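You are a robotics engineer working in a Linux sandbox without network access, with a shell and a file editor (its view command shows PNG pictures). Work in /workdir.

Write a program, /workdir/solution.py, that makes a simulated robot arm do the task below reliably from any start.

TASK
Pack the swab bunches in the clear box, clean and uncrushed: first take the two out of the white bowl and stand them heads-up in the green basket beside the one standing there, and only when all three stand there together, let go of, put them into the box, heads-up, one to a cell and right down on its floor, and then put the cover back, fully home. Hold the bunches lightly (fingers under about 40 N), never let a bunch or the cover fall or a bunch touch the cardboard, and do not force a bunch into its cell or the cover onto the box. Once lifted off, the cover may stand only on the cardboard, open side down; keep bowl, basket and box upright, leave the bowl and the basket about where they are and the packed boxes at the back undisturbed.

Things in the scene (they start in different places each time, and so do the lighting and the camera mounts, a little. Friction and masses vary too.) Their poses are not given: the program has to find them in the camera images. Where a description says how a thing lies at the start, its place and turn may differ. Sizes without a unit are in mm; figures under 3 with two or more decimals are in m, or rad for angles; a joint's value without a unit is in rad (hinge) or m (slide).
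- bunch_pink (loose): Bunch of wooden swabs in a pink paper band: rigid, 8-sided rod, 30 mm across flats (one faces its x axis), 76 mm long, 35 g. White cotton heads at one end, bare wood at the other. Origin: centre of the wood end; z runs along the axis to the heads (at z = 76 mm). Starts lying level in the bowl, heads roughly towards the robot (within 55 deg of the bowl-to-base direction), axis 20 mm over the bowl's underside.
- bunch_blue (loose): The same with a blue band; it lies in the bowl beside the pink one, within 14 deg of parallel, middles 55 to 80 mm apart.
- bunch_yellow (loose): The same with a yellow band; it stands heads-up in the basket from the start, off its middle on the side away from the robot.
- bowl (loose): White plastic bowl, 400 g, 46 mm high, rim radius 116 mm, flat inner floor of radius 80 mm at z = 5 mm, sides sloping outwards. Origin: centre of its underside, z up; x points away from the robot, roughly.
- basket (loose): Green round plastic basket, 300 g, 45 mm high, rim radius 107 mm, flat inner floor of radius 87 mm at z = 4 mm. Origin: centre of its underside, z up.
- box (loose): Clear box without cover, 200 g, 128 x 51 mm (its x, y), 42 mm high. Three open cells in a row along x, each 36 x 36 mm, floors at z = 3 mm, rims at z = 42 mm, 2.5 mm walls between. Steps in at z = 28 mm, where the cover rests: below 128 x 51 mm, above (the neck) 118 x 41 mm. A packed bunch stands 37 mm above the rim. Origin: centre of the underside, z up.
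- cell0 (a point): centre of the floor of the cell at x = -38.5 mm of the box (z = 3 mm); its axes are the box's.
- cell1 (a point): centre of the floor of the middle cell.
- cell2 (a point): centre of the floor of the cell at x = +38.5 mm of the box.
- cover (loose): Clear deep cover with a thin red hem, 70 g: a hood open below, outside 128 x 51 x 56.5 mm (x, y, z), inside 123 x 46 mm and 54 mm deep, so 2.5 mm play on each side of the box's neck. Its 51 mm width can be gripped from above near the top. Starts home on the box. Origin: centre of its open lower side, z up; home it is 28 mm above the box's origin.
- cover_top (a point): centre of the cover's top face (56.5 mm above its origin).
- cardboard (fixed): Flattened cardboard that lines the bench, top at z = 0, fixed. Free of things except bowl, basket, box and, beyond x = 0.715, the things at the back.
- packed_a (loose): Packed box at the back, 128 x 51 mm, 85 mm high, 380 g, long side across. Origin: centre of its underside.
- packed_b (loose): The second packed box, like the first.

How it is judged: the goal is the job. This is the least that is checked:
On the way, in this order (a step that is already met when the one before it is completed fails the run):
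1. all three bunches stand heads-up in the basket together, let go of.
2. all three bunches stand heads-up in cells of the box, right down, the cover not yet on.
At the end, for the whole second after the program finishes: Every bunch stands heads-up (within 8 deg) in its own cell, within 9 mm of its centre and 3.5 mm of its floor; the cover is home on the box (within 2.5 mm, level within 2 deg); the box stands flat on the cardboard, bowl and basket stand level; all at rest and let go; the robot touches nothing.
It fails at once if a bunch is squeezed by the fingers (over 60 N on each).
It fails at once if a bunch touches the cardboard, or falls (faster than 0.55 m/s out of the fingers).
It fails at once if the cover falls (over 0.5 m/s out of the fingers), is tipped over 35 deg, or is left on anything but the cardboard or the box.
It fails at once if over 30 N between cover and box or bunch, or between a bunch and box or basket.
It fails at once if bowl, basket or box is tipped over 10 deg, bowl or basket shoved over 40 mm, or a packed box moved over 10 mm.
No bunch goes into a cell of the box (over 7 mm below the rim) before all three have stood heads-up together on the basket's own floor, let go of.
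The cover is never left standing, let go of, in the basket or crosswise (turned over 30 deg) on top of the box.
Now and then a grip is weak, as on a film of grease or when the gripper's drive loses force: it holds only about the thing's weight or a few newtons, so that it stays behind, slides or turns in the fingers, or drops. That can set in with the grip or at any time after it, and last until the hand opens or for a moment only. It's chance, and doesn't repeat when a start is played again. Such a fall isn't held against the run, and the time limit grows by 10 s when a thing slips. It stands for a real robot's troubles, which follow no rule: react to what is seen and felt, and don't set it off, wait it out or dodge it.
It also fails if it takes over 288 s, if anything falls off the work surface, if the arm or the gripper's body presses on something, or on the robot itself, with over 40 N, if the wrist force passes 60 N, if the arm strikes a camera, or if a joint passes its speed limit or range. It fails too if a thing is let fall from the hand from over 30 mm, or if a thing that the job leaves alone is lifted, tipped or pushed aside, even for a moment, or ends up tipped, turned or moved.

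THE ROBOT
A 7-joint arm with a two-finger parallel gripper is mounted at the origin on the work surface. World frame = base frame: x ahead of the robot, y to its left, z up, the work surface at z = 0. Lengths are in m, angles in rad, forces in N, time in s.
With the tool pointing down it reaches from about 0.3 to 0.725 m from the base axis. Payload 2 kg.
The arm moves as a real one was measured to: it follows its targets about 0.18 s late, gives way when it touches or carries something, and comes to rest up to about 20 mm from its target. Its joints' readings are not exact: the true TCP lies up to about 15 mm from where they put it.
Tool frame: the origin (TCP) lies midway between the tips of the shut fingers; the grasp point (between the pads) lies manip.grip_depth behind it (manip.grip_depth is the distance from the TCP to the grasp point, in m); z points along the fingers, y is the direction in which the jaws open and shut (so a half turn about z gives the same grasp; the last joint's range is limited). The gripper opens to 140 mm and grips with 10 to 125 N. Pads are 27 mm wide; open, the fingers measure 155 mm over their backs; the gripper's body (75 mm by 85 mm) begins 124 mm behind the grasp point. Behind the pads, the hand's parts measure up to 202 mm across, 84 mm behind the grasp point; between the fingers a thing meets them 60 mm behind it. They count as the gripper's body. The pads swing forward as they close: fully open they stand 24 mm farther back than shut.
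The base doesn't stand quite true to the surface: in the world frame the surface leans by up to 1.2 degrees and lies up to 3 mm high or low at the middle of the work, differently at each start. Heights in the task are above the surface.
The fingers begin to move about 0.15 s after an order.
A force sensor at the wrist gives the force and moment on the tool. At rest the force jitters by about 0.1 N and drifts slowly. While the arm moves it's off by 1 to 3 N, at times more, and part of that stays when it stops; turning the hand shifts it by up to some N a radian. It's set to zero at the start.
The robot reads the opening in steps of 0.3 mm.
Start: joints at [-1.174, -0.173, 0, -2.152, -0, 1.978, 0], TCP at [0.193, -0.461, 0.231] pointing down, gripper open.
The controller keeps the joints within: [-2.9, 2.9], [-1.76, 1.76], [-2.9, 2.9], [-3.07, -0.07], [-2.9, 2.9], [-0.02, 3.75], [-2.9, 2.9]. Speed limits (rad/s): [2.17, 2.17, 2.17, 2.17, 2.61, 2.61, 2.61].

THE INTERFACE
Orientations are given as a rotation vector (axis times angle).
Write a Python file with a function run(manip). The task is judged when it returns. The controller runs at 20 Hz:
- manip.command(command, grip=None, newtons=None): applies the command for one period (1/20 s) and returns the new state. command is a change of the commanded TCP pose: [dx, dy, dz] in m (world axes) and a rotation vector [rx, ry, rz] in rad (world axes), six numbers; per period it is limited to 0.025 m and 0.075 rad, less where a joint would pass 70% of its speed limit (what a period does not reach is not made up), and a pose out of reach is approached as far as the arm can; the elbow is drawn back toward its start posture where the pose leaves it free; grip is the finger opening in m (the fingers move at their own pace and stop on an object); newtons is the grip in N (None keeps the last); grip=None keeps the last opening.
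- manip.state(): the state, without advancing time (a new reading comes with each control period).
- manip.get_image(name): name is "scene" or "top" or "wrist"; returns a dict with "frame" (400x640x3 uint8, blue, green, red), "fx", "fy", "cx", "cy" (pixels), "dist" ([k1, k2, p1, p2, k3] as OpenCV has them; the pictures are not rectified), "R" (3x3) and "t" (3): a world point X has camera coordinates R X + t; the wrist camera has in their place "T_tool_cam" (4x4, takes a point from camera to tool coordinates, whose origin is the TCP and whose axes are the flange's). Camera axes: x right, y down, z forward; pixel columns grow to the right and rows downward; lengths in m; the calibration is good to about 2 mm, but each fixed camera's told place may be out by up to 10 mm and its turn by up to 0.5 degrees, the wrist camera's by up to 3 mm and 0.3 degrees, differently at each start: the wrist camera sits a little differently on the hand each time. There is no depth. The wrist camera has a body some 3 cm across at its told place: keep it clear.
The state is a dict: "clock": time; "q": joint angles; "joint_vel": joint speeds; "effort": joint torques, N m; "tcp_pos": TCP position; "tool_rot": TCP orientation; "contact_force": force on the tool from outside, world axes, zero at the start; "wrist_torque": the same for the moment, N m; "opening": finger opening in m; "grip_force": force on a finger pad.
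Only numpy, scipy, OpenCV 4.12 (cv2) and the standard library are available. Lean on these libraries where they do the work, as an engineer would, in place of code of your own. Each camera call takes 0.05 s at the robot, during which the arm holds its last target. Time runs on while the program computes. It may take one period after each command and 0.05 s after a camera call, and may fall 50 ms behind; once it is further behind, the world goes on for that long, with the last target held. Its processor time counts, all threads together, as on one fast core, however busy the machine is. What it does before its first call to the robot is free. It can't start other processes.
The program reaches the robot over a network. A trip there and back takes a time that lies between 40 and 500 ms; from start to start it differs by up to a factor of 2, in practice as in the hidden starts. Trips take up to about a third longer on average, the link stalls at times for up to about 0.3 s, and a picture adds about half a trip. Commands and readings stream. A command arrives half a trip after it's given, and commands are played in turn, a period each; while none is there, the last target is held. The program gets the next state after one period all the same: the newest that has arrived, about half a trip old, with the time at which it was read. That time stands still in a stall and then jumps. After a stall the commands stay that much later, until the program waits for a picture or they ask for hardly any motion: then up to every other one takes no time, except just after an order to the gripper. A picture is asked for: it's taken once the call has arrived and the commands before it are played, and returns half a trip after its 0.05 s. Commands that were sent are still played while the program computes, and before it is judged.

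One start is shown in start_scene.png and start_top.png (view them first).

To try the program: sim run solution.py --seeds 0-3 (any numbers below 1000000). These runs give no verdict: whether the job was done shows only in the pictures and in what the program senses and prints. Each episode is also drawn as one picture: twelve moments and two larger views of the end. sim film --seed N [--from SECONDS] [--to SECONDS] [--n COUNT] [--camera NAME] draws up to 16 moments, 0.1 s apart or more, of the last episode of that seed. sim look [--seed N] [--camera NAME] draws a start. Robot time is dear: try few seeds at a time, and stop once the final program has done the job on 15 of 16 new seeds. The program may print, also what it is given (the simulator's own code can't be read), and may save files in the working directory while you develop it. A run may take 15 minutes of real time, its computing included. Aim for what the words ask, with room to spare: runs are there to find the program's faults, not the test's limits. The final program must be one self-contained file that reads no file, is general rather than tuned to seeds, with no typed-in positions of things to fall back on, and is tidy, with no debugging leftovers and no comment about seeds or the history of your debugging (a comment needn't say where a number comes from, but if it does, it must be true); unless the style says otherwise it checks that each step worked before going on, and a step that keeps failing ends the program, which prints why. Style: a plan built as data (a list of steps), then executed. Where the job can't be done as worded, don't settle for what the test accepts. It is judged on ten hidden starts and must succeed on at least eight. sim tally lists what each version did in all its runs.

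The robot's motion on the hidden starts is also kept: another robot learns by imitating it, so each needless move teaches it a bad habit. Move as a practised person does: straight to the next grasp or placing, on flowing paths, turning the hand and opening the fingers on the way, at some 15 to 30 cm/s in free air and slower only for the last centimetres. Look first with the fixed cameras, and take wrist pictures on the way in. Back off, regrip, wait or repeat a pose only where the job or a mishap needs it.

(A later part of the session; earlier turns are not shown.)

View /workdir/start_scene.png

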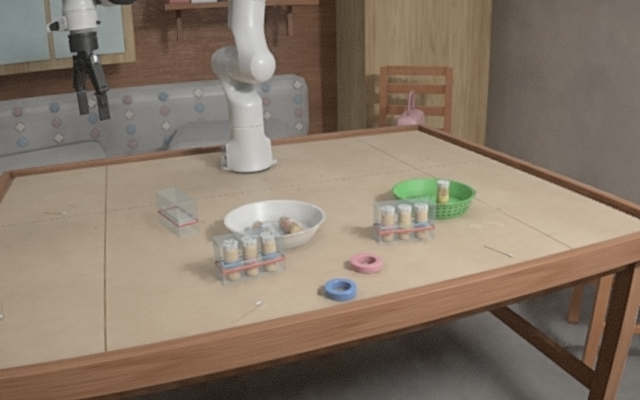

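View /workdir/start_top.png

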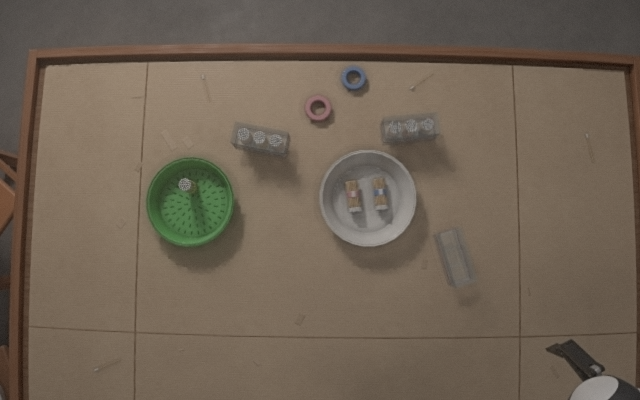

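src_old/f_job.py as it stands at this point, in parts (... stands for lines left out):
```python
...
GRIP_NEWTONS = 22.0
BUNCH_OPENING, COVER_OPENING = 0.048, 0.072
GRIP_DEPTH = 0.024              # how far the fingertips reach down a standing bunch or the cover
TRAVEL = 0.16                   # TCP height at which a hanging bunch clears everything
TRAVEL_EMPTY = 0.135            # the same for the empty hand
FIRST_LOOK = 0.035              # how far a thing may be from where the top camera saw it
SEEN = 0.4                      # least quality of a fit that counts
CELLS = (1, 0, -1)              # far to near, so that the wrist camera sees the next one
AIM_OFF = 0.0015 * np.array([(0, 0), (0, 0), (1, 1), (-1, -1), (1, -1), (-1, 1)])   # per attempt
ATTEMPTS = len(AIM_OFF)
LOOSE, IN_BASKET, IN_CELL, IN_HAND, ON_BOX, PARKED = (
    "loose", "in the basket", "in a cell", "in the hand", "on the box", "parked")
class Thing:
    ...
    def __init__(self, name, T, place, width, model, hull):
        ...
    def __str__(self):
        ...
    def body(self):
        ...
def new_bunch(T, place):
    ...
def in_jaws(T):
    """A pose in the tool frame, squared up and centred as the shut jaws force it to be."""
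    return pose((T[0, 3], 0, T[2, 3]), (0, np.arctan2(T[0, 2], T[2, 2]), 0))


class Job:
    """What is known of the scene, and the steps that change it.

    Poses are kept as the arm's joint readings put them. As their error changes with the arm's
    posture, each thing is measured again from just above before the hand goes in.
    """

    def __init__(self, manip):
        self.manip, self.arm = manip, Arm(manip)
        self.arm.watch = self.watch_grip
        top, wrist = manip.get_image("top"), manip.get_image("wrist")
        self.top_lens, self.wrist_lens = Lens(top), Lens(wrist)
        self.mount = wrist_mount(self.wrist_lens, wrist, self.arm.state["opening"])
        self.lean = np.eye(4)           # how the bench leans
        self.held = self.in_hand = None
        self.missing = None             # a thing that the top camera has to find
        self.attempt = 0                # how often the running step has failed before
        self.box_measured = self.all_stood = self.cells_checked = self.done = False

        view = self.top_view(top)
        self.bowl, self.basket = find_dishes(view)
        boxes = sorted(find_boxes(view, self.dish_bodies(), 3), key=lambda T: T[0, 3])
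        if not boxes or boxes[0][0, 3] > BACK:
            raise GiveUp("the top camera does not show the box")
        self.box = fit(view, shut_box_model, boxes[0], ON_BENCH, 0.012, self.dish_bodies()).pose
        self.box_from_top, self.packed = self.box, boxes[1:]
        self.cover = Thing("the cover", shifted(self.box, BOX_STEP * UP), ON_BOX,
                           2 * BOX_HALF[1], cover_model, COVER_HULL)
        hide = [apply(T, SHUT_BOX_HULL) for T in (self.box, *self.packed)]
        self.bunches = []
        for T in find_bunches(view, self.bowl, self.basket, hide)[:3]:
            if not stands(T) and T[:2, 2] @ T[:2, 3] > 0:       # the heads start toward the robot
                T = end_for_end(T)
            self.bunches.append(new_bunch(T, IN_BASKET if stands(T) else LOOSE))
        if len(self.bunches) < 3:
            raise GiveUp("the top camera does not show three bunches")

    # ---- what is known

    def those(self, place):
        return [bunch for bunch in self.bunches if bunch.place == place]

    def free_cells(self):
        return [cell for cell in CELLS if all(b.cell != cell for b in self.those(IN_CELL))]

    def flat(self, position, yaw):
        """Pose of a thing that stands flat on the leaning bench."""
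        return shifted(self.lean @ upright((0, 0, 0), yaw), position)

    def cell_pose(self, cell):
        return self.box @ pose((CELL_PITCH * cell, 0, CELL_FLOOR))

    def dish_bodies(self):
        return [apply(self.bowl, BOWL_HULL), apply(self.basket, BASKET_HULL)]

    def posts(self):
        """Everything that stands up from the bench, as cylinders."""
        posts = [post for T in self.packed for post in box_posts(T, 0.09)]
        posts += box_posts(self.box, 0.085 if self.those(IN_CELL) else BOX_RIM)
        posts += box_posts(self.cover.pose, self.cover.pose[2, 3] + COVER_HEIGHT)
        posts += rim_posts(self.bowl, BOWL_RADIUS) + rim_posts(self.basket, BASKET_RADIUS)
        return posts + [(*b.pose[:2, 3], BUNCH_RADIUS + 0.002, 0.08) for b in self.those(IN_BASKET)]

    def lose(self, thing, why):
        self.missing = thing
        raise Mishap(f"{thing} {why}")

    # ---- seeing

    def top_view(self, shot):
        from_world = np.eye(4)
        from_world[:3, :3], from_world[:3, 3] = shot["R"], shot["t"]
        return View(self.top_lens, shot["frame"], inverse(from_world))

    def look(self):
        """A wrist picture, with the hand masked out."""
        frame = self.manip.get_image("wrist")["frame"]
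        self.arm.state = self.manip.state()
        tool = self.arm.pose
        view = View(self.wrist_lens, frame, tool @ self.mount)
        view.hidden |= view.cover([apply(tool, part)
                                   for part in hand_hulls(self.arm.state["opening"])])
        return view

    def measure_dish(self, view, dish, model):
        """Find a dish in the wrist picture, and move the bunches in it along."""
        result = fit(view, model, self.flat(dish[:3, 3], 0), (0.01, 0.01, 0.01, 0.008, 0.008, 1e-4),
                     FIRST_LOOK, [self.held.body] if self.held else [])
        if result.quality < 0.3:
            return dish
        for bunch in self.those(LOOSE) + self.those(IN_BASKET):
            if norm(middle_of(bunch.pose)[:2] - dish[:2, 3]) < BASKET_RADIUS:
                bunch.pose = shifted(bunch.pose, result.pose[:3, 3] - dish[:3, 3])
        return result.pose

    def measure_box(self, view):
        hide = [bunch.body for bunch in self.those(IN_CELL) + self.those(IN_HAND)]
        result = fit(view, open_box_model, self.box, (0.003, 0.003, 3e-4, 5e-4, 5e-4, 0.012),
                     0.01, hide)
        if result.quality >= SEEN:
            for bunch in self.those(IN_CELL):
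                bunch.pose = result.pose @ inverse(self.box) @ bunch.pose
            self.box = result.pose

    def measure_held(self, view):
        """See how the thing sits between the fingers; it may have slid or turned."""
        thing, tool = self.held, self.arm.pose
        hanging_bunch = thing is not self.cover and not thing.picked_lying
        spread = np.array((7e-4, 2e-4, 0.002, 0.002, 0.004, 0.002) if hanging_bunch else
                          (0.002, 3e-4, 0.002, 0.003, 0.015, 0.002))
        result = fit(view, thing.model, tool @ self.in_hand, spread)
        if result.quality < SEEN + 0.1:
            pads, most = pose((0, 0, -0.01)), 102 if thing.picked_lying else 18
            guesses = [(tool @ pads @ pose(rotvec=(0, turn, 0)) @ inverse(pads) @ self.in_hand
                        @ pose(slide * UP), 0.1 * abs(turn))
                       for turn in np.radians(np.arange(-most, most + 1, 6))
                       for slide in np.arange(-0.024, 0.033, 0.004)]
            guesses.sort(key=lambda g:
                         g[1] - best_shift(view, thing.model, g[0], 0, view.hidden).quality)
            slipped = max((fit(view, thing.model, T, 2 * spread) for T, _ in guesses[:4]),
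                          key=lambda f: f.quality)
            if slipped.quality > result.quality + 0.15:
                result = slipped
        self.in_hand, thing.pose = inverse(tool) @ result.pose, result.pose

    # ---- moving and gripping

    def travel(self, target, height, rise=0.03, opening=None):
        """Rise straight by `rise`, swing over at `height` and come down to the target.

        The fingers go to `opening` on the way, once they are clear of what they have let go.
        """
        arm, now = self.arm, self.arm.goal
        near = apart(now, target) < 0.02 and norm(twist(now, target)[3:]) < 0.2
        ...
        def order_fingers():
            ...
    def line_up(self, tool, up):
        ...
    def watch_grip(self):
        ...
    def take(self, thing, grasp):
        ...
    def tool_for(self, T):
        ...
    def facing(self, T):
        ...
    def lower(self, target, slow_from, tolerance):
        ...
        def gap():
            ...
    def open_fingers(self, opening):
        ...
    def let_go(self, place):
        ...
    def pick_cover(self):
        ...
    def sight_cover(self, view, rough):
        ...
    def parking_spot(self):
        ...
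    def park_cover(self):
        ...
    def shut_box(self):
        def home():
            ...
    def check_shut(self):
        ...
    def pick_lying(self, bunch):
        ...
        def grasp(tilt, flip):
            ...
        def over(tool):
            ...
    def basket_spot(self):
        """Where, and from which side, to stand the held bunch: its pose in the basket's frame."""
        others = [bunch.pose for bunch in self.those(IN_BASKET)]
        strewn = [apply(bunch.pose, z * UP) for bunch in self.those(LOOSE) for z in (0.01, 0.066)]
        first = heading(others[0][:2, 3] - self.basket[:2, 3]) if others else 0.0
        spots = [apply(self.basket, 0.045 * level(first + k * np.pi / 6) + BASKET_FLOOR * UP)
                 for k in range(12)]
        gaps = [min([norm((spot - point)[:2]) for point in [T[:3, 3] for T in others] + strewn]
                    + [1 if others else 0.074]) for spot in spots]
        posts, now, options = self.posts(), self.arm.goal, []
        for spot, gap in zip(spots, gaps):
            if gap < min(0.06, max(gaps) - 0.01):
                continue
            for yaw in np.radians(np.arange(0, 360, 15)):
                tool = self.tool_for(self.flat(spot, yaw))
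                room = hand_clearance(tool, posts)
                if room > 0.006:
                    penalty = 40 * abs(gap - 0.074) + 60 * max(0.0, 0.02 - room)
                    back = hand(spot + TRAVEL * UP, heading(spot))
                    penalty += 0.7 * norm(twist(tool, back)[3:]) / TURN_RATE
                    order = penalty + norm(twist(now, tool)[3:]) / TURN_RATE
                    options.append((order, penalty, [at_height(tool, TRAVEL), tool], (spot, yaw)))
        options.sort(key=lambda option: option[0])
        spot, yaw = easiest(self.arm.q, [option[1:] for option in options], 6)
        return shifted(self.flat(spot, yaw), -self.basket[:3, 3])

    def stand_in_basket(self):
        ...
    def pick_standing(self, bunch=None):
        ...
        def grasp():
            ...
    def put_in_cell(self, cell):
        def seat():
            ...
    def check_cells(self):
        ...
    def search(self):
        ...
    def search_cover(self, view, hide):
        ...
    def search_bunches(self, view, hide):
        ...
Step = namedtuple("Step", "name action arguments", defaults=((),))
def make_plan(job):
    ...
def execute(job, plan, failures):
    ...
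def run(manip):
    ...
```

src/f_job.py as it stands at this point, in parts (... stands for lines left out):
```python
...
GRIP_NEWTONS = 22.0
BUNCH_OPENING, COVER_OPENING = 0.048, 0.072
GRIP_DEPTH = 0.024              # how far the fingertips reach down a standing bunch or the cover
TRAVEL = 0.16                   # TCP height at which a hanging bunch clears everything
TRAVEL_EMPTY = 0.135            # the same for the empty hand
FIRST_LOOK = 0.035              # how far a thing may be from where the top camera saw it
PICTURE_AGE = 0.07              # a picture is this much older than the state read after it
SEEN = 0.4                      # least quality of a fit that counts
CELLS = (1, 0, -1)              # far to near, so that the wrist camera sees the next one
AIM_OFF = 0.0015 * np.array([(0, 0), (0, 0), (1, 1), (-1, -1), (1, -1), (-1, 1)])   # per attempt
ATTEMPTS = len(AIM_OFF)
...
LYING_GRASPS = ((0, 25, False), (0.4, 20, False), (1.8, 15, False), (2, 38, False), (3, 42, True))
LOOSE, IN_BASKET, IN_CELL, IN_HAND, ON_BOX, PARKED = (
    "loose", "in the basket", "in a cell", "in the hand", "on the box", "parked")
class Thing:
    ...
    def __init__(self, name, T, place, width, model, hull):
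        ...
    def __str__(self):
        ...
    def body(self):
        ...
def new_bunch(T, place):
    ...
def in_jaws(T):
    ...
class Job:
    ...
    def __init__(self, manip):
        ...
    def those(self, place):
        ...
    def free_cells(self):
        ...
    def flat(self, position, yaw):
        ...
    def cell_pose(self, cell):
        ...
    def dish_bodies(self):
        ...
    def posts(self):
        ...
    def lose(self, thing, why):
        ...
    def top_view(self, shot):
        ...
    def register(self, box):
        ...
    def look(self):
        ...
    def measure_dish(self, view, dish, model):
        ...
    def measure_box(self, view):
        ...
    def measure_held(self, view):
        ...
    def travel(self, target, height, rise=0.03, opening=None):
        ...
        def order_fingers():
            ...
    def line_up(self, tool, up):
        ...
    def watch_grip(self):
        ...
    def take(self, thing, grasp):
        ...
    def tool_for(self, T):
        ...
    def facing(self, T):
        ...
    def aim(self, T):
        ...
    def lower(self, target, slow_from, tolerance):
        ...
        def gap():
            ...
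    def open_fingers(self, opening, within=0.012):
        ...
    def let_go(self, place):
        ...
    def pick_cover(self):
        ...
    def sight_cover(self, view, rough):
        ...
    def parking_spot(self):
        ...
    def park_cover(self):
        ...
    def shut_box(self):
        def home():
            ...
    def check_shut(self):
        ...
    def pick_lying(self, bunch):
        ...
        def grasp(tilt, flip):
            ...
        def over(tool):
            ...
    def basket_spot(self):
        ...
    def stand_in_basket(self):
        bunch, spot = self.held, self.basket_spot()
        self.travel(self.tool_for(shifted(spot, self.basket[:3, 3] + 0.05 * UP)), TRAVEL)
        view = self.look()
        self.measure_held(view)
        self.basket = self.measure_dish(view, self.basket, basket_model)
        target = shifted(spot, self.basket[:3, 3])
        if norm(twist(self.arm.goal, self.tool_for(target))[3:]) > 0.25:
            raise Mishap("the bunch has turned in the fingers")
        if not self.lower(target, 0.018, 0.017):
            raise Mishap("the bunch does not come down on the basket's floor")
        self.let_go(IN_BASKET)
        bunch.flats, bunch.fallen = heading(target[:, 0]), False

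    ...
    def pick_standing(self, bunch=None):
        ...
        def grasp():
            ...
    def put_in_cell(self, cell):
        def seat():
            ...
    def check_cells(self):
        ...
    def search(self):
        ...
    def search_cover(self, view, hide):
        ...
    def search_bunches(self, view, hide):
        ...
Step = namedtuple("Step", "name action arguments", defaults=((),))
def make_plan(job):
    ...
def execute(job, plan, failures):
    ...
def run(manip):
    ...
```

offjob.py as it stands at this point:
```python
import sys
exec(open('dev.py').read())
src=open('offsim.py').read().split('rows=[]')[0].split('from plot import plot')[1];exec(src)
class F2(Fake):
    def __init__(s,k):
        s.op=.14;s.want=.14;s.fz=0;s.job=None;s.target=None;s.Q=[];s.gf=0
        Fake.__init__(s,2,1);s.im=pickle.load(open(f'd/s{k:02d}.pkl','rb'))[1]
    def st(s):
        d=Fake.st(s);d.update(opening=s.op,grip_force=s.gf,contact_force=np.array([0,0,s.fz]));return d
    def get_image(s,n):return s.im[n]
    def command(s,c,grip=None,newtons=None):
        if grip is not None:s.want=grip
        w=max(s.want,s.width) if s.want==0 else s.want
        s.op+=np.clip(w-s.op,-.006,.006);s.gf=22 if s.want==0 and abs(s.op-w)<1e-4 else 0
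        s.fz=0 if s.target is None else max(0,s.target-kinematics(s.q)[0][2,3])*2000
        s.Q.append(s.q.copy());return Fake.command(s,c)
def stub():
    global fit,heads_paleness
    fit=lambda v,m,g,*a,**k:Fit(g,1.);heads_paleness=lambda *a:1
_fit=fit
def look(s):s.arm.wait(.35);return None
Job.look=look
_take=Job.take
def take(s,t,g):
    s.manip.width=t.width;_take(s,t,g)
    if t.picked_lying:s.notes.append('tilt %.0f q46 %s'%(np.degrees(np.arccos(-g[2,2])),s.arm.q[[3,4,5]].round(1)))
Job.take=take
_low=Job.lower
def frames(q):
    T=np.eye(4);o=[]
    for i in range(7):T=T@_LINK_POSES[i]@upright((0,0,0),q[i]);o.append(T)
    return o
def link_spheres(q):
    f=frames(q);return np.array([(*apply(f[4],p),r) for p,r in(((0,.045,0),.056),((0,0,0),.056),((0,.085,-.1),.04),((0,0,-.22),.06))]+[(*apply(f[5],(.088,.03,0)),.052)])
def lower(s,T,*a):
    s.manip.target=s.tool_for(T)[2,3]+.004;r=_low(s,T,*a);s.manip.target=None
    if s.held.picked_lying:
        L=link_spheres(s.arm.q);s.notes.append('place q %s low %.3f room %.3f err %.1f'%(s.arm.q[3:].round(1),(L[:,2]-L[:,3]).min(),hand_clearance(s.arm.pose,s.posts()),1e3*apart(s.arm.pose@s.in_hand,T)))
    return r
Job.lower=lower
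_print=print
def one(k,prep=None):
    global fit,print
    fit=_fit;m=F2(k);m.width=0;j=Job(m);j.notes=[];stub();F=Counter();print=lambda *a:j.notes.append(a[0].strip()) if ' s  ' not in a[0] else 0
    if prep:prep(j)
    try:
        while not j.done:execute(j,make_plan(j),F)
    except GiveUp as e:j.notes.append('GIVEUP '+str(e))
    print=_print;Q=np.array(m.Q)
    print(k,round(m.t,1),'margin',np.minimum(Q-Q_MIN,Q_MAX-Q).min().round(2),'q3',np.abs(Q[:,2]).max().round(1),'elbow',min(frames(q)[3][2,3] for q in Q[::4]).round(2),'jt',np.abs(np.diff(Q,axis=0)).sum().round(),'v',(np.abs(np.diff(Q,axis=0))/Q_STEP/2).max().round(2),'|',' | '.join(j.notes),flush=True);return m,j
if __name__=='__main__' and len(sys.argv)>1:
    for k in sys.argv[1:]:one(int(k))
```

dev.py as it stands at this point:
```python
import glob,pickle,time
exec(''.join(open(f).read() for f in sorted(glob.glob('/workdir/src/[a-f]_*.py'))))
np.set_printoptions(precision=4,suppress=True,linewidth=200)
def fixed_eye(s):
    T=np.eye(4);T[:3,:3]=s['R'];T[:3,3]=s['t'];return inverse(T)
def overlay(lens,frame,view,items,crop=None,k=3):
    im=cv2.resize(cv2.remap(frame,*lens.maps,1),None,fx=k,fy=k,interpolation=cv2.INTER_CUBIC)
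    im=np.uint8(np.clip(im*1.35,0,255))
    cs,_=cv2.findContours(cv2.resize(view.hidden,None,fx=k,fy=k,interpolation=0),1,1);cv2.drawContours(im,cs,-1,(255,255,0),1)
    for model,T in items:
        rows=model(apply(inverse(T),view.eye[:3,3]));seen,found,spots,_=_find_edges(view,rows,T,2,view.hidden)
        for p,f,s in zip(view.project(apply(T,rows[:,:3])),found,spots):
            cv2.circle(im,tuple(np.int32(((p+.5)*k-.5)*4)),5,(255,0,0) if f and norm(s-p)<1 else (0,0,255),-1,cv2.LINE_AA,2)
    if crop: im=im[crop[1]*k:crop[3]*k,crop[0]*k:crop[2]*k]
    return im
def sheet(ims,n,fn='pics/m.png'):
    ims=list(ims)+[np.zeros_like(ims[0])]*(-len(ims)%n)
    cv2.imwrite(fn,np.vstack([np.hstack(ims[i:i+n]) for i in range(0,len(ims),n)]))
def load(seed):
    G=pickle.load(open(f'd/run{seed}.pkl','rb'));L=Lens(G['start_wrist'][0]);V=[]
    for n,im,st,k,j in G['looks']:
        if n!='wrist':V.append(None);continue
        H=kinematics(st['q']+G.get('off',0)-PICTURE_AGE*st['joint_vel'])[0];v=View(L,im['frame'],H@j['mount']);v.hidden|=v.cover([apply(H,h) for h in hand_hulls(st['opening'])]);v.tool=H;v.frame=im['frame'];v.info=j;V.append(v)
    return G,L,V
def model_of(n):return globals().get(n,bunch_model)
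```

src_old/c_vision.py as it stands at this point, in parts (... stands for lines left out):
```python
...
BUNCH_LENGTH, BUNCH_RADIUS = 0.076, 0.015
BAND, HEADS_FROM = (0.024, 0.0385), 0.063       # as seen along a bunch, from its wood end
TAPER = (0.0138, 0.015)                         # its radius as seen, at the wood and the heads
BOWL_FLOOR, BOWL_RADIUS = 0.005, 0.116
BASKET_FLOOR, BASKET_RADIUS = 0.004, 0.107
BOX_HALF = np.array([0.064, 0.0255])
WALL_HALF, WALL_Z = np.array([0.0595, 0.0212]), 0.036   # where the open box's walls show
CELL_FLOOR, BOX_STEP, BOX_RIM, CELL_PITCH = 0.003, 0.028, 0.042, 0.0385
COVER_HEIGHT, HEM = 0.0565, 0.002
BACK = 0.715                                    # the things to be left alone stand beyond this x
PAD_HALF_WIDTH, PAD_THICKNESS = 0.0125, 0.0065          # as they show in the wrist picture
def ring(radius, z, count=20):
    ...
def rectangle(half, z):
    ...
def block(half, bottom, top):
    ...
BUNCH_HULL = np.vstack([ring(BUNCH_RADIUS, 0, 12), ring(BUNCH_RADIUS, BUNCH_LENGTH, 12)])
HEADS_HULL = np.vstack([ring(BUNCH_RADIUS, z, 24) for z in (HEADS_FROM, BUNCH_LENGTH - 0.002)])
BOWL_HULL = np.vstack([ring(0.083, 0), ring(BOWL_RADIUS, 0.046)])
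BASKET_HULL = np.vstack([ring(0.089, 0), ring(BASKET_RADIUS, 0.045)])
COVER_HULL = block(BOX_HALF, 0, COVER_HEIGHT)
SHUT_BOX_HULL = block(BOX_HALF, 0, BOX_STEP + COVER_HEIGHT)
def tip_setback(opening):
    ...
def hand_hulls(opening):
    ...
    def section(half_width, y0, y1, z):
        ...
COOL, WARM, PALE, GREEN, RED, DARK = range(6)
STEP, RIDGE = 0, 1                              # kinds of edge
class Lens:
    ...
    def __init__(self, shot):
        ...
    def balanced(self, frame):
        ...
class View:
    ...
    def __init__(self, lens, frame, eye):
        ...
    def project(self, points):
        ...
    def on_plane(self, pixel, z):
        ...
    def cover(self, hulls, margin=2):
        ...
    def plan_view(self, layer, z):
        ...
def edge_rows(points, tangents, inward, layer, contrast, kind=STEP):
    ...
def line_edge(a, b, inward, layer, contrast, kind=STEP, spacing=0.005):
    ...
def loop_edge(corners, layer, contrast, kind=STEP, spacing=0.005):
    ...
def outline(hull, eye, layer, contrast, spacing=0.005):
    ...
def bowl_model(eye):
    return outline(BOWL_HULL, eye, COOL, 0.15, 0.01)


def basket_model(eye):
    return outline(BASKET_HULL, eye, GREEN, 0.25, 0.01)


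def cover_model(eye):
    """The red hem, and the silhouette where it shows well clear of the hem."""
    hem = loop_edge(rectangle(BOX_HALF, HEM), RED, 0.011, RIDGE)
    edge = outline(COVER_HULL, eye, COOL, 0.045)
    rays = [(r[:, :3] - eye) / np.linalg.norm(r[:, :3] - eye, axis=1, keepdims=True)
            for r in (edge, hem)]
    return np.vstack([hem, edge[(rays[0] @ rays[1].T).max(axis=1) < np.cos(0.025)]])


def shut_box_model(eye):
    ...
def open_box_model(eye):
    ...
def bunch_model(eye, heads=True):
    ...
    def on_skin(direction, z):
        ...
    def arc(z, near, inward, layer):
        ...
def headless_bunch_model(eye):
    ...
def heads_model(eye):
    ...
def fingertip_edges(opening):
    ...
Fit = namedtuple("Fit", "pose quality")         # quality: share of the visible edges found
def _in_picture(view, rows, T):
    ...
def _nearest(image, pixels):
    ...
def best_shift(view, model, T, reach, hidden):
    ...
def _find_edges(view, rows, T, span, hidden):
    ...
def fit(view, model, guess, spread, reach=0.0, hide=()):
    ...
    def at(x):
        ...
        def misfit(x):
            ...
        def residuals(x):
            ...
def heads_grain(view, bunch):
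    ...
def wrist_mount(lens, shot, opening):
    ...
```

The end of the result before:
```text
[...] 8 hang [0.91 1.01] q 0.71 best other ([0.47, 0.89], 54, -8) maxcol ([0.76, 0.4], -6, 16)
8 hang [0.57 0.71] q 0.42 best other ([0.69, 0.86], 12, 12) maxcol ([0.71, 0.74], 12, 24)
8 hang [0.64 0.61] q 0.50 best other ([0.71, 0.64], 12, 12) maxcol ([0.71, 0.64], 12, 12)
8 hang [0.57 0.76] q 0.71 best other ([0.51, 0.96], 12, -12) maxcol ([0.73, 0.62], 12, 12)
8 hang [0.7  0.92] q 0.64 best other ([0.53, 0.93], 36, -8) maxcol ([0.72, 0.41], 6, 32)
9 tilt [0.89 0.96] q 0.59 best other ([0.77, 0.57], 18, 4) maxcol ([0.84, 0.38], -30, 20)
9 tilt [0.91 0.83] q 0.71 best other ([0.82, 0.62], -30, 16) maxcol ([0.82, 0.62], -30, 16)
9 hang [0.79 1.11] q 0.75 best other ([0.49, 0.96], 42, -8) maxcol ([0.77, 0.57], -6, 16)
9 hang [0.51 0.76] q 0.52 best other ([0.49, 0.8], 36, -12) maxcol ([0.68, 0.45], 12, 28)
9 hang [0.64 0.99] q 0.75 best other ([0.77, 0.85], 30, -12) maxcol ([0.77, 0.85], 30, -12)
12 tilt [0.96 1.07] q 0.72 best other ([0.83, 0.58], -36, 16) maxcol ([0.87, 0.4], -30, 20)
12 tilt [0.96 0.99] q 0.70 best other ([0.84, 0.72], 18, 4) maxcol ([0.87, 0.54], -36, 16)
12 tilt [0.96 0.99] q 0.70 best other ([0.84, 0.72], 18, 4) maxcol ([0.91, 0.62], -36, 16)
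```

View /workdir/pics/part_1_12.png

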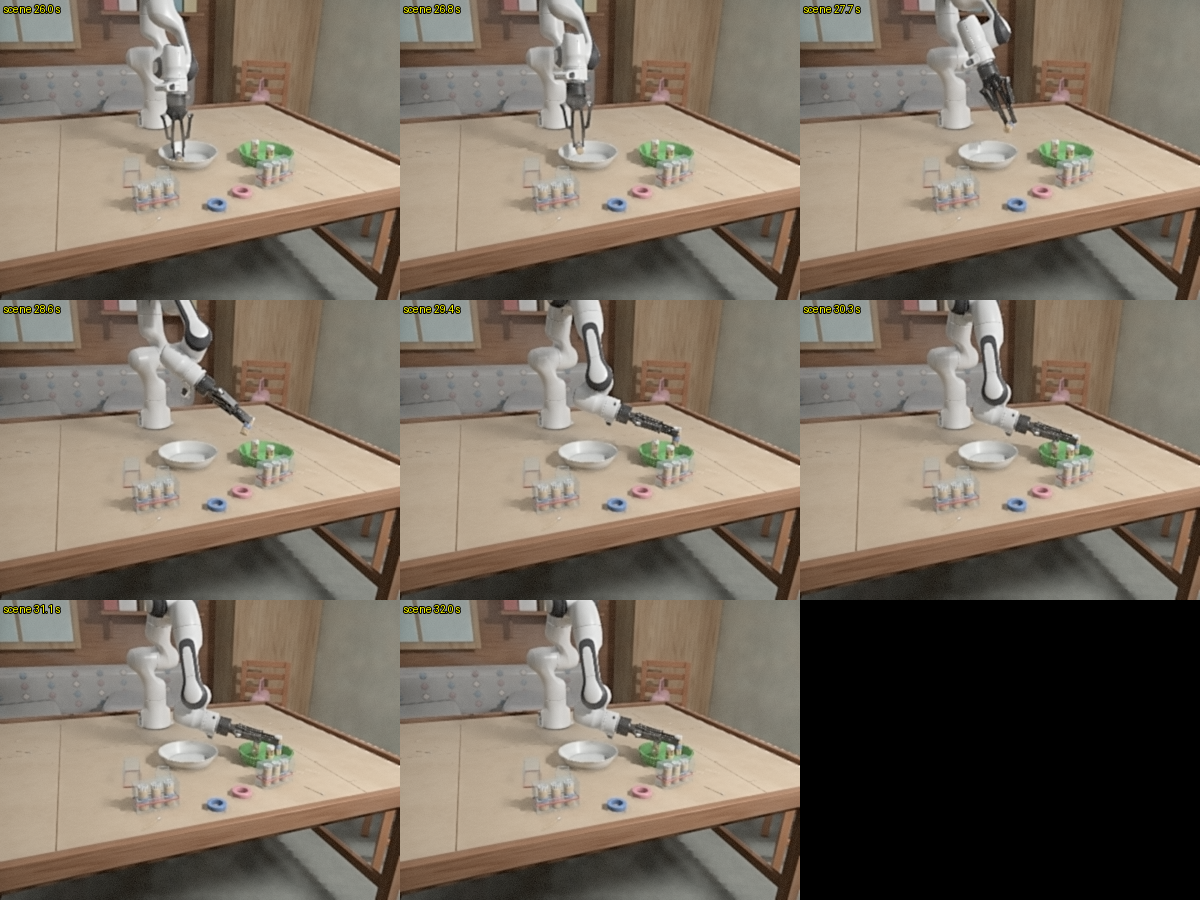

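```bash
cd /workdir && python3 - <<'P'
def sub(f,a,b):
    t=open(f).read();assert t.count(a)==1,(f,a,t.count(a));open(f,'w').write(t.replace(a,b))
A,B,C,D,E,F=['src/'+x for x in('a_head.py','b_arm.py','c_vision.py','d_survey.py','e_reach.py','f_job.py')]
t=open(F).read();a=t.index('    def measure_held');b=t.index('    # ---- moving and gripping')
t=t[:a]+'''    def measure_held(self, view):
        """See how the thing sits between the fingers; it may have slid or turned."""
        thing, tool = self.held, view.eye @ inverse(self.mount)

        def likeness(T):
            colours = 1.0 if thing is self.cover else bunch_colours(view, T)
            return (colours + best_shift(view, thing.model, T, 0, view.hidden).quality) / 2
        # A hanging bunch can only slide along itself, which shows when it touches down.
        hanging = thing is not self.cover and not thing.picked_lying
        spread = np.array((7e-4, 2e-4, 0.002, 0.002, 0.004, 0.002) if hanging else
                          (0.002, 3e-4, 0.002, 0.003, 0.015, 0.002))
        seen = fit(view, thing.model, tool @ self.in_hand, spread).pose
        if not hanging and likeness(seen) < 0.85:
            pads, most = pose((0, 0, -0.012)), 102 if thing.picked_lying else 18
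            guesses = [(tool @ pads @ pose(rotvec=(0, turn, 0)) @ inverse(pads) @ self.in_hand
                        @ pose(slide * UP), 4 * abs(slide))
                       for turn in np.radians(np.arange(-most, most + 1, 6))
                       for slide in np.arange(-0.024, 0.025, 0.004)]
            guesses.sort(key=lambda guess: guess[1] - likeness(guess[0]))
            options = [(fit(view, thing.model, T, spread).pose, penalty + 0.03)
                       for T, penalty in guesses[:5]] + [(seen, 0.0)]
            seen = max(options, key=lambda option: likeness(option[0]) - option[1])[0]
        self.in_hand, thing.pose = inverse(tool) @ seen, seen

'''+t[b:]
open(F,'w').write(t)
sub(F,"BUNCH_RADIUS + 0.002, 0.08)","BUNCH_RADIUS + 0.012, 0.085)")
sub(F,'''                    back = hand(''','''                    if len(others) == 1:        # leave the side nearer the hand to the next bunch
                        penalty += 15 * (0.045 - (spot - self.basket[:3, 3]) @ tool[:3, 2])
                    back = hand(''')
sub(F,"self.lower(target, 0.018, 0.017)","self.lower(target, 0.014, 0.012)")
sub(F,'''(0.01, 0.01, 0.01, 0.008, 0.008, 1e-4),
                     FIRST_LOOK,''','''(0.006, 0.006, 0.005, 0.008, 0.008, 1e-4),
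                     0.022,''')
sub('offjob.py',"tcp_pos","tcp_pos") if 0 else 0
sub('offjob.py',"s.manip.target=s.tool_for(T)[2,3]+.004;","s.manip.target=s.tool_for(T)[2,3]+.003;")
sub('offjob.py',"s.target-kinematics(s.q)[0][2,3]","s.target-kinematics(s.q+Q_OFFSET)[0][2,3]")
sub('offjob.py',"1e3*apart(s.arm.pose@s.in_hand,T)))","1e3*apart(s.arm.pose@s.in_hand,T))+' bunch %.3f'%hand_clearance(s.arm.pose,[(*b.pose[:2,3],.016,.08) for b in s.those(IN_BASKET)]))")
sub('offjob.py',"Job.look=look","Job.look=look;Job.measure_held=lambda s,v:0")
P
cat > t23.py <<'E'
exec(open('dev.py').read())
pads=pose((0,0,-.012))
for seed in (0,1,2,3,4,5,7,8,9,12):
    G,L,V=load(seed);seen=set()
    for f in G['fits']:
        if f[1] not in('bunch_model','cover_model') or f[0]<0 or not V[f[0]] or f[0] in seen or not V[f[0]].info['held']:continue
        seen.add(f[0]);v=V[f[0]];m=model_of(f[1]);T=fit(v,m,*f[2:4]).pose;ih=inverse(v.tool)@T
        j=Job.__new__(Job);j.mount=v.info['mount'];j.cover=None;j.held=Thing('',T,0,0,m,0);kind='cover' if m is cover_model else 'tilt' if v.tool[2,2]>-.9 else 'hang'
        if kind=='cover':j.cover=j.held
        else:j.held.picked_lying=True
        o=[]
        for turn,sl in dict(cover=[(0,0),(0,10),(8,4)],tilt=[(0,0),(8,0),(15,0),(25,5),(0,10)],hang=[(75,0),(50,5)])[kind]:
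            j.in_hand=pads@pose(rotvec=(0,np.radians(turn),0))@inverse(pads)@ih@pose(sl*1e-3*UP);t=time.process_time();j.measure_held(v);e=twist(ih,j.in_hand)
            o.append('%3.0fmm %3.0fdeg %.2fs'%(norm(e[:3])*1e3,np.degrees(e[4]),time.process_time()-t))
        print(kind,seed,' | '.join(o))
E
timeout 900 python3 t23.py | sort > t23.txt & (seq 0 23 | OMP_NUM_THREADS=1 timeout 1000 xargs -P 3 -n 8 python3 offjob.py | sed 's/place q//g'); wait; cat t23.txt
```

```text
8 62.5 margin 0.36 q3 0.5 elbow 0.5 jt 51.0 v 0.43 | tilt 15 q46 [-2.7 -0.4  2.9] |  [-1.9 -0.9  1.6 -0.5] low 0.104 room 0.012 err 0.1 bunch 0.025 | tilt 20 q46 [-2.6 -0.8  2.9] |  [-1.7 -0.8  1.6 -0.6] low 0.137 room 0.013 err 0.2 bunch 0.030
0 62.1 margin 0.54 q3 0.6 elbow 0.43 jt 49.0 v 0.41 | tilt 20 q46 [-2.2 -0.7  2.8] |  [-1.6 -0.9  1.7 -0.7] low 0.137 room 0.015 err 0.1 bunch 0.026 | tilt 20 q46 [-2.1 -0.3  2.8] |  [-1.4 -0.7  1.6 -0.8] low 0.138 room 0.014 err 0.2 bunch 0.032
16 67.5 margin 0.65 q3 0.4 elbow 0.42 jt 56.0 v 0.49 | tilt 20 q46 [-2.3 -0.4  2.9] |  [-1.3  0.7  1.5  0.8] low 0.138 room 0.014 err 0.2 bunch 0.025 | tilt 15 q46 [-2.3 -0.1  2.9] |  [-1.5 -1.1  1.7 -0.7] low 0.106 room 0.010 err 0.1 bunch 0.027
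9 67.2 margin 0.35 q3 0.9 elbow 0.43 jt 64.0 v 0.49 | tilt 15 q46 [-2.7  0.1  3. ] |  [-1.4  0.7  1.4  0.7] low 0.107 room 0.009 err 0.2 bunch 0.022 | tilt 15 q46 [-2.6  0.3  2.9] |  [-1.5 -1.   1.5 -0.6] low 0.106 room 0.008 err 0.0 bunch 0.044
17 61.1 margin 0.49 q3 0.6 elbow 0.5 jt 51.0 v 0.48 | tilt 20 q46 [-2.5 -0.8  2.9] |  [-2.1 -0.9  1.7 -0.4] low 0.137 room 0.018 err 0.2 bunch 0.030 | tilt 25 q46 [-2.4 -0.9  2.8] |  [-1.7 -0.6  1.5 -0.6] low 0.170 room 0.020 err 0.1 bunch 0.032
1 67.3 margin 0.56 q3 0.6 elbow 0.41 jt 59.0 v 0.49 | tilt 15 q46 [-2.5 -0.   2.9] |  [-1.8  0.9  1.7  0.6] low 0.107 room 0.009 err 0.2 bunch 0.020 | tilt 15 q46 [-2.4  0.   2.9] |  [-1.2 -0.9  1.5 -0.8] low 0.106 room 0.008 err 0.1 bunch 0.025
10 61.4 margin 0.38 q3 0.6 elbow 0.43 jt 54.0 v 0.46 | tilt 20 q46 [-2.6 -0.9  2.8] |  [-1.5 -0.9  1.6 -0.7] low 0.137 room 0.019 err 0.1 bunch 0.030 | tilt 25 q46 [-2.5 -1.   2.8] |  [-1.3 -0.7  1.6 -0.8] low 0.169 room 0.019 err 0.2 bunch 0.035
2 62.4 margin 0.57 q3 0.5 elbow 0.46 jt 48.0 v 0.36 | tilt 20 q46 [-2.4 -0.7  2.9] |  [-1.7 -1.   1.9 -0.7] low 0.138 room 0.017 err 0.1 bunch 0.028 | tilt 20 q46 [-2.2 -0.5  2.8] |  [-1.5 -0.9  1.8 -0.8] low 0.138 room 0.013 err 0.2 bunch 0.031
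18 67.1 margin 0.43 q3 0.6 elbow 0.43 jt 63.0 v 0.42 | tilt 15 q46 [-2.6 -0.3  2.9] |  [-1.4 -0.9  1.5 -0.7] low 0.106 room 0.009 err 0.1 bunch 0.020 | tilt 15 q46 [-2.6 -0.   3. ] |  [-1.5 -1.   1.6 -0.7] low 0.106 room 0.009 err 0.1 bunch 0.041
11 65.1 margin 0.39 q3 1.0 elbow 0.43 jt 61.0 v 0.53 | tilt 15 q46 [-2.4 -0.6  2.7] |  [-1.4 -0.7  1.4 -0.6] low 0.106 room 0.010 err 0.2 bunch 0.030 | tilt 25 q46 [-2.3 -0.8  2.7] |  [-1.5  0.9  1.5  0.6] low 0.168 room 0.019 err 0.1 bunch 0.035
3 66.1 margin 0.4 q3 0.7 elbow 0.42 jt 62.0 v 0.47 | tilt 15 q46 [-2.6  0.   3. ] |  [-1.3  0.8  1.5  0.8] low 0.107 room 0.010 err 0.2 bunch 0.027 | tilt 15 q46 [-2.6  0.1  2.9] |  [-1.4 -1.1  1.6 -0.7] low 0.106 room 0.009 err 0.1 bunch 0.028
19 68.3 margin 0.57 q3 0.5 elbow 0.44 jt 66.0 v 0.42 | tilt 20 q46 [-2.4 -0.5  3. ] |  [-1.5 -0.7  1.3 -0.5] low 0.139 room 0.013 err 0.1 bunch 0.024 | tilt 15 q46 [-2.4 -0.   2.9] |  [-1.5 -0.8  1.4 -0.6] low 0.106 room 0.008 err 0.1 bunch 0.026
12 66.8 margin 0.3 q3 0.6 elbow 0.44 jt 59.0 v 0.41 | tilt 15 q46 [-2.6 -0.5  2.9] |  [-1.4 -0.9  1.5 -0.7] low 0.106 room 0.012 err 0.1 bunch 0.027 | tilt 15 q46 [-2.7 -0.2  3. ] |  [-1.5 -1.1  1.7 -0.7] low 0.105 room 0.009 err 0.1 bunch 0.033
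4 60.9 margin 0.51 q3 0.7 elbow 0.41 jt 62.0 v 0.53 | tilt 25 q46 [-2.4 -1.1  2.8] |  [-1.3  0.8  1.5  0.8] low 0.169 room 0.019 err 0.2 bunch 0.031 | tilt 20 q46 [-2.2 -0.7  2.6] |  [-1.2 -0.7  1.5 -0.8] low 0.139 room 0.014 err 0.1 bunch 0.034
20 67.3 margin 0.61 q3 0.5 elbow 0.42 jt 58.0 v 0.5 | tilt 15 q46 [-2.2 -0.1  2.8] |  [-1.8  0.8  1.6  0.5] low 0.108 room 0.009 err 0.2 bunch 0.020 | tilt 20 q46 [-2.2  0.2  2.9] |  [-1.2 -0.7  1.3 -0.6] low 0.138 room 0.013 err 0.1 bunch 0.032
13 67.0 margin 0.48 q3 0.5 elbow 0.41 jt 55.0 v 0.42 | tilt 15 q46 [-2.5 -0.2  2.9] |  [-1.6  0.9  1.8  0.7] low 0.106 room 0.011 err 0.2 bunch 0.026 | tilt 15 q46 [-2.5 -0.   2.9] |  [-1.3  0.8  1.7  0.8] low 0.106 room 0.008 err 0.2 bunch 0.019
5 66.5 margin 0.57 q3 0.4 elbow 0.4 jt 60.0 v 0.49 | tilt 20 q46 [-2.2 -0.3  2.9] |  [-1.2  0.7  1.5  0.8] low 0.139 room 0.016 err 0.2 bunch 0.028 | tilt 15 q46 [-2.2 -0.2  2.8] |  [-1.5 -1.1  1.8 -0.7] low 0.105 room 0.010 err 0.1 bunch 0.026
21 62.6 margin 0.46 q3 0.5 elbow 0.4 jt 49.0 v 0.41 | tilt 15 q46 [-2.6 -0.6  2.8] |  [-1.2 -0.7  1.4 -0.8] low 0.106 room 0.009 err 0.3 bunch 0.020 | tilt 20 q46 [-2.5 -0.7  2.9] |  [-1.4 -0.8  1.7 -0.8] low 0.138 room 0.011 err 0.2 bunch 0.022
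6 63.0 margin 0.58 q3 0.6 elbow 0.48 jt 59.0 v 0.51 | tilt 20 q46 [-2.4 -0.8  2.8] |  [-1.6  0.8  1.5  0.6] low 0.139 room 0.015 err 0.1 bunch 0.026 | tilt 20 q46 [-2.2 -0.7  2.7] |  [-1.6 -0.8  1.6 -0.6] low 0.138 room 0.011 err 0.1 bunch 0.022
14 67.0 margin 0.39 q3 0.4 elbow 0.47 jt 55.0 v 0.42 | tilt 15 q46 [-2.6  0.3  2.9] |  [-1.8  1.   1.7  0.6] low 0.105 room 0.010 err 0.2 bunch 0.021 | tilt 15 q46 [-2.6  0.3  2.9] |  [-1.7  0.9  1.6  0.6] low 0.107 room 0.010 err 0.2 bunch 0.031
22 67.5 margin 0.55 q3 0.6 elbow 0.4 jt 58.0 v 0.49 | tilt 15 q46 [-2.5 -0.2  2.9] |  [-1.8  1.   1.8  0.6] low 0.106 room 0.010 err 0.2 bunch 0.021 | tilt 15 q46 [-2.5 -0.1  2.9] |  [-1.2 -0.9  1.4 -0.8] low 0.106 room 0.008 err 0.1 bunch 0.020
7 67.2 margin 0.16 q3 0.6 elbow 0.44 jt 66.0 v 0.44 | tilt 15 q46 [-2.7 -0.5  2.9] |  [-1.4 -0.9  1.4 -0.6] low 0.106 room 0.011 err 0.1 bunch 0.030 | tilt 20 q46 [-2.9 -0.7  3.1] |  [-1.6 -1.   1.6 -0.6] low 0.137 room 0.013 err 0.1 bunch 0.027
15 61.8 margin 0.48 q3 0.7 elbow 0.48 jt 50.0 v 0.47 | tilt 15 q46 [-2.5 -0.6  2.7] |  [-1.7 -0.8  1.5 -0.6] low 0.107 room 0.012 err 0.1 bunch 0.026 | tilt 25 q46 [-2.4 -0.8  2.7] |  [-1.9 -0.9  1.8 -0.7] low 0.168 room 0.011 err 0.0 bunch 0.022
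23 62.9 margin 0.48 q3 0.6 elbow 0.46 jt 52.0 v 0.45 | tilt 15 q46 [-2.5 -0.5  2.8] |  [-1.6 -1.   1.7 -0.7] low 0.106 room 0.013 err 0.1 bunch 0.027 | tilt 25 q46 [-2.4 -0.9  2.8] |  [-1.5 -0.8  1.7 -0.8] low 0.169 room 0.019 err 0.2 bunch 0.034
cover 0   0mm   0deg 0.01s |   2mm  -0deg 0.01s |   7mm   7deg 0.01s
cover 0   1mm  -0deg 0.01s |   3mm  -0deg 0.01s |   7mm   7deg 0.01s
cover 1   0mm  -0deg 0.01s |   2mm  -1deg 0.01s |   7mm   7deg 0.01s
cover 1   1mm  -0deg 0.01s |   1mm  -1deg 0.01s |   0mm   1deg 0.10s
cover 12   0mm  -0deg 0.01s |   1mm  -0deg 0.01s |   6mm   6deg 0.01s
cover 2   0mm  -0deg 0.01s |   3mm  -1deg 0.01s |   0mm   0deg 0.10s
cover 2   1mm   0deg 0.01s |   5mm  -0deg 0.01s |   2mm   1deg 0.10s
cover 3   0mm   0deg 0.01s |   2mm  -0deg 0.01s |   6mm   6deg 0.01s
cover 3   0mm  -0deg 0.01s |   3mm  -1deg 0.01s |   8mm   7deg 0.01s
cover 4   0mm  -0deg 0.01s |   2mm  -0deg 0.01s |   7mm   7deg 0.01s
cover 4   0mm  -0deg 0.01s |   3mm  -0deg 0.01s |   1mm   1deg 0.10s
cover 5   0mm  -0deg 0.01s |   3mm  -1deg 0.01s |   7mm   7deg 0.01s
cover 5   1mm  -0deg 0.01s |   4mm  -1deg 0.01s |   8mm   7deg 0.01s
cover 7   0mm  -0deg 0.01s |   2mm  -0deg 0.01s |   7mm   7deg 0.01s
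cover 7   0mm  -0deg 0.01s |   4mm  -0deg 0.01s |   8mm   7deg 0.01s
cover 8   0mm   0deg 0.01s |   4mm  -0deg 0.11s |   2mm  -3deg 0.11s
cover 8   0mm  -0deg 0.01s |   3mm  -1deg 0.01s |   2mm  -2deg 0.11s
cover 9   0mm  -0deg 0.01s |   2mm  -1deg 0.01s |   7mm   6deg 0.01s
cover 9   1mm  -0deg 0.01s |   2mm  -1deg 0.01s |   1mm   0deg 0.12s
hang 0   1mm  -1deg 0.41s |  15mm  13deg 0.38s
hang 0   2mm  -1deg 0.38s |   3mm  -1deg 0.40s
hang 0   4mm  -1deg 0.36s |   4mm  -0deg 0.38s
hang 0  47mm  38deg 0.36s |  14mm  12deg 0.36s
hang 1   2mm  -1deg 0.39s |   1mm   0deg 0.38s
hang 1   4mm   1deg 0.41s |   2mm   1deg 0.40s
hang 1  12mm  10deg 0.40s |  11mm   9deg 0.39s
hang 2   1mm  -1deg 0.41s |   3mm  -1deg 0.42s
hang 2   2mm  -1deg 0.41s |   4mm  -1deg 0.41s
hang 2  12mm  11deg 0.42s |  12mm  10deg 0.41s
hang 3   2mm   1deg 0.42s |   1mm   1deg 0.41s
hang 3   9mm  -2deg 0.41s |  10mm  -2deg 0.40s
hang 3  17mm  13deg 0.39s |  17mm  13deg 0.41s
hang 4   3mm  -2deg 0.40s |  39mm  32deg 0.39s
hang 4   5mm  -0deg 0.41s |   2mm  -0deg 0.39s
hang 4  54mm  47deg 0.39s |  58mm  51deg 0.39s
hang 5   1mm   0deg 0.42s |   1mm  -0deg 0.40s
hang 5  12mm   9deg 0.39s |   5mm  -0deg 0.39s
hang 5  13mm  10deg 0.40s |  11mm   9deg 0.40s
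hang 7   2mm  -1deg 0.38s |   1mm  -1deg 0.38s
hang 7  11mm  10deg 0.42s |  12mm  10deg 0.43s
hang 7  12mm  11deg 0.40s |  12mm  10deg 0.40s
hang 8   2mm   1deg 0.41s |   2mm   1deg 0.40s
hang 8  12mm  10deg 0.39s |  11mm   9deg 0.42s
hang 8  16mm  13deg 0.41s |  14mm  12deg 0.39s
hang 8  17mm  13deg 0.42s |  16mm  13deg 0.40s
hang 8  20mm   9deg 0.41s |  17mm  10deg 0.42s
hang 9   2mm   1deg 0.43s |   3mm   1deg 0.42s
hang 9  12mm  10deg 0.43s |  15mm  13deg 0.41s
hang 9  13mm  10deg 0.40s |  11mm  10deg 0.40s
tilt 0   0mm   1deg 0.01s |   5mm   7deg 0.01s |   1mm  -1deg 0.40s |   1mm   1deg 0.40s |   1mm   1deg 0.41s
tilt 0   1mm   1deg 0.01s |   6mm   7deg 0.01s |   2mm   3deg 0.42s |   4mm   6deg 0.39s |   4mm   5deg 0.38s
tilt 1   0mm   0deg 0.01s |   5mm   8deg 0.01s |   1mm   2deg 0.43s |   1mm   1deg 0.42s |   0mm   0deg 0.43s
tilt 1   0mm   0deg 0.01s |   5mm   9deg 0.01s |   1mm   3deg 0.40s |   0mm   1deg 0.41s |   1mm   0deg 0.42s
tilt 1   1mm   0deg 0.01s |   2mm   1deg 0.42s |   2mm   2deg 0.42s |   1mm   1deg 0.39s |   0mm   0deg 0.39s
tilt 1   2mm   1deg 0.01s |   5mm   7deg 0.01s |   2mm   3deg 0.41s |   2mm   1deg 0.42s |   1mm   1deg 0.42s
tilt 12   1mm   0deg 0.01s |   6mm   8deg 0.01s |   1mm  -1deg 0.41s |   0mm   1deg 0.41s |   0mm   0deg 0.42s
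tilt 12   1mm   1deg 0.01s |   5mm   7deg 0.01s |   1mm   2deg 0.43s |   1mm   1deg 0.42s |   0mm   1deg 0.40s
tilt 12   1mm   1deg 0.01s |   6mm   7deg 0.01s |   2mm  -2deg 0.42s |   1mm   1deg 0.42s |   1mm   1deg 0.42s
tilt 2   1mm   1deg 0.01s |   5mm   7deg 0.01s |   1mm   2deg 0.39s |   1mm   1deg 0.39s |   1mm   1deg 0.39s
tilt 2   2mm   1deg 0.01s |   4mm   7deg 0.01s |   2mm   3deg 0.38s |   2mm   2deg 0.39s |   1mm   1deg 0.37s
tilt 3   1mm   1deg 0.01s |   5mm   7deg 0.01s |   1mm   2deg 0.44s |   1mm   1deg 0.41s |   0mm   1deg 0.41s
tilt 3   1mm   1deg 0.01s |   5mm   8deg 0.01s |   1mm   3deg 0.39s |   1mm   2deg 0.41s |   1mm   1deg 0.44s
tilt 4   1mm   0deg 0.01s |   4mm   8deg 0.01s |   1mm  -1deg 0.42s |   1mm   1deg 0.42s |   0mm   0deg 0.42s
tilt 4   1mm   1deg 0.01s |   5mm   7deg 0.01s |   1mm  -2deg 0.43s |   1mm   1deg 0.40s |   0mm   0deg 0.42s
tilt 5   0mm   0deg 0.01s |   4mm   7deg 0.01s |   2mm   2deg 0.41s |   1mm   1deg 0.39s |   1mm   0deg 0.41s
tilt 5   0mm   1deg 0.01s |   5mm   8deg 0.01s |   1mm   2deg 0.39s |   1mm   1deg 0.39s |   0mm   0deg 0.39s
tilt 5   1mm   0deg 0.01s |   5mm   7deg 0.01s |   2mm   2deg 0.40s |   1mm   1deg 0.40s |   0mm   0deg 0.42s
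tilt 5   1mm   0deg 0.01s |   6mm   7deg 0.01s |   1mm   2deg 0.40s |   1mm   1deg 0.39s |   0mm   0deg 0.40s
tilt 7   0mm   1deg 0.01s |   5mm   6deg 0.01s |   1mm   2deg 0.39s |   1mm   2deg 0.40s |   0mm   1deg 0.41s
tilt 7   2mm   0deg 0.01s |   5mm   8deg 0.01s |   2mm   3deg 0.38s |   3mm   1deg 0.38s |   4mm  -0deg 0.39s
tilt 8   1mm   0deg 0.01s |   5mm   7deg 0.01s |   1mm   2deg 0.41s |   1mm   1deg 0.39s |   0mm   0deg 0.41s
tilt 8   1mm   1deg 0.01s |   2mm   2deg 0.44s |   2mm   2deg 0.41s |   1mm   1deg 0.40s |   0mm   1deg 0.42s
tilt 8   1mm   1deg 0.01s |   6mm   8deg 0.01s |   1mm   2deg 0.41s |   0mm   1deg 0.40s |   0mm   1deg 0.41s
tilt 9   0mm   0deg 0.01s |   1mm  -2deg 0.43s |   1mm  -1deg 0.42s |   1mm   1deg 0.41s |   3mm   1deg 0.43s
tilt 9   1mm   1deg 0.01s |   7mm   7deg 0.01s |   2mm  -2deg 0.44s |   1mm   1deg 0.44s |   0mm   0deg 0.42s
```

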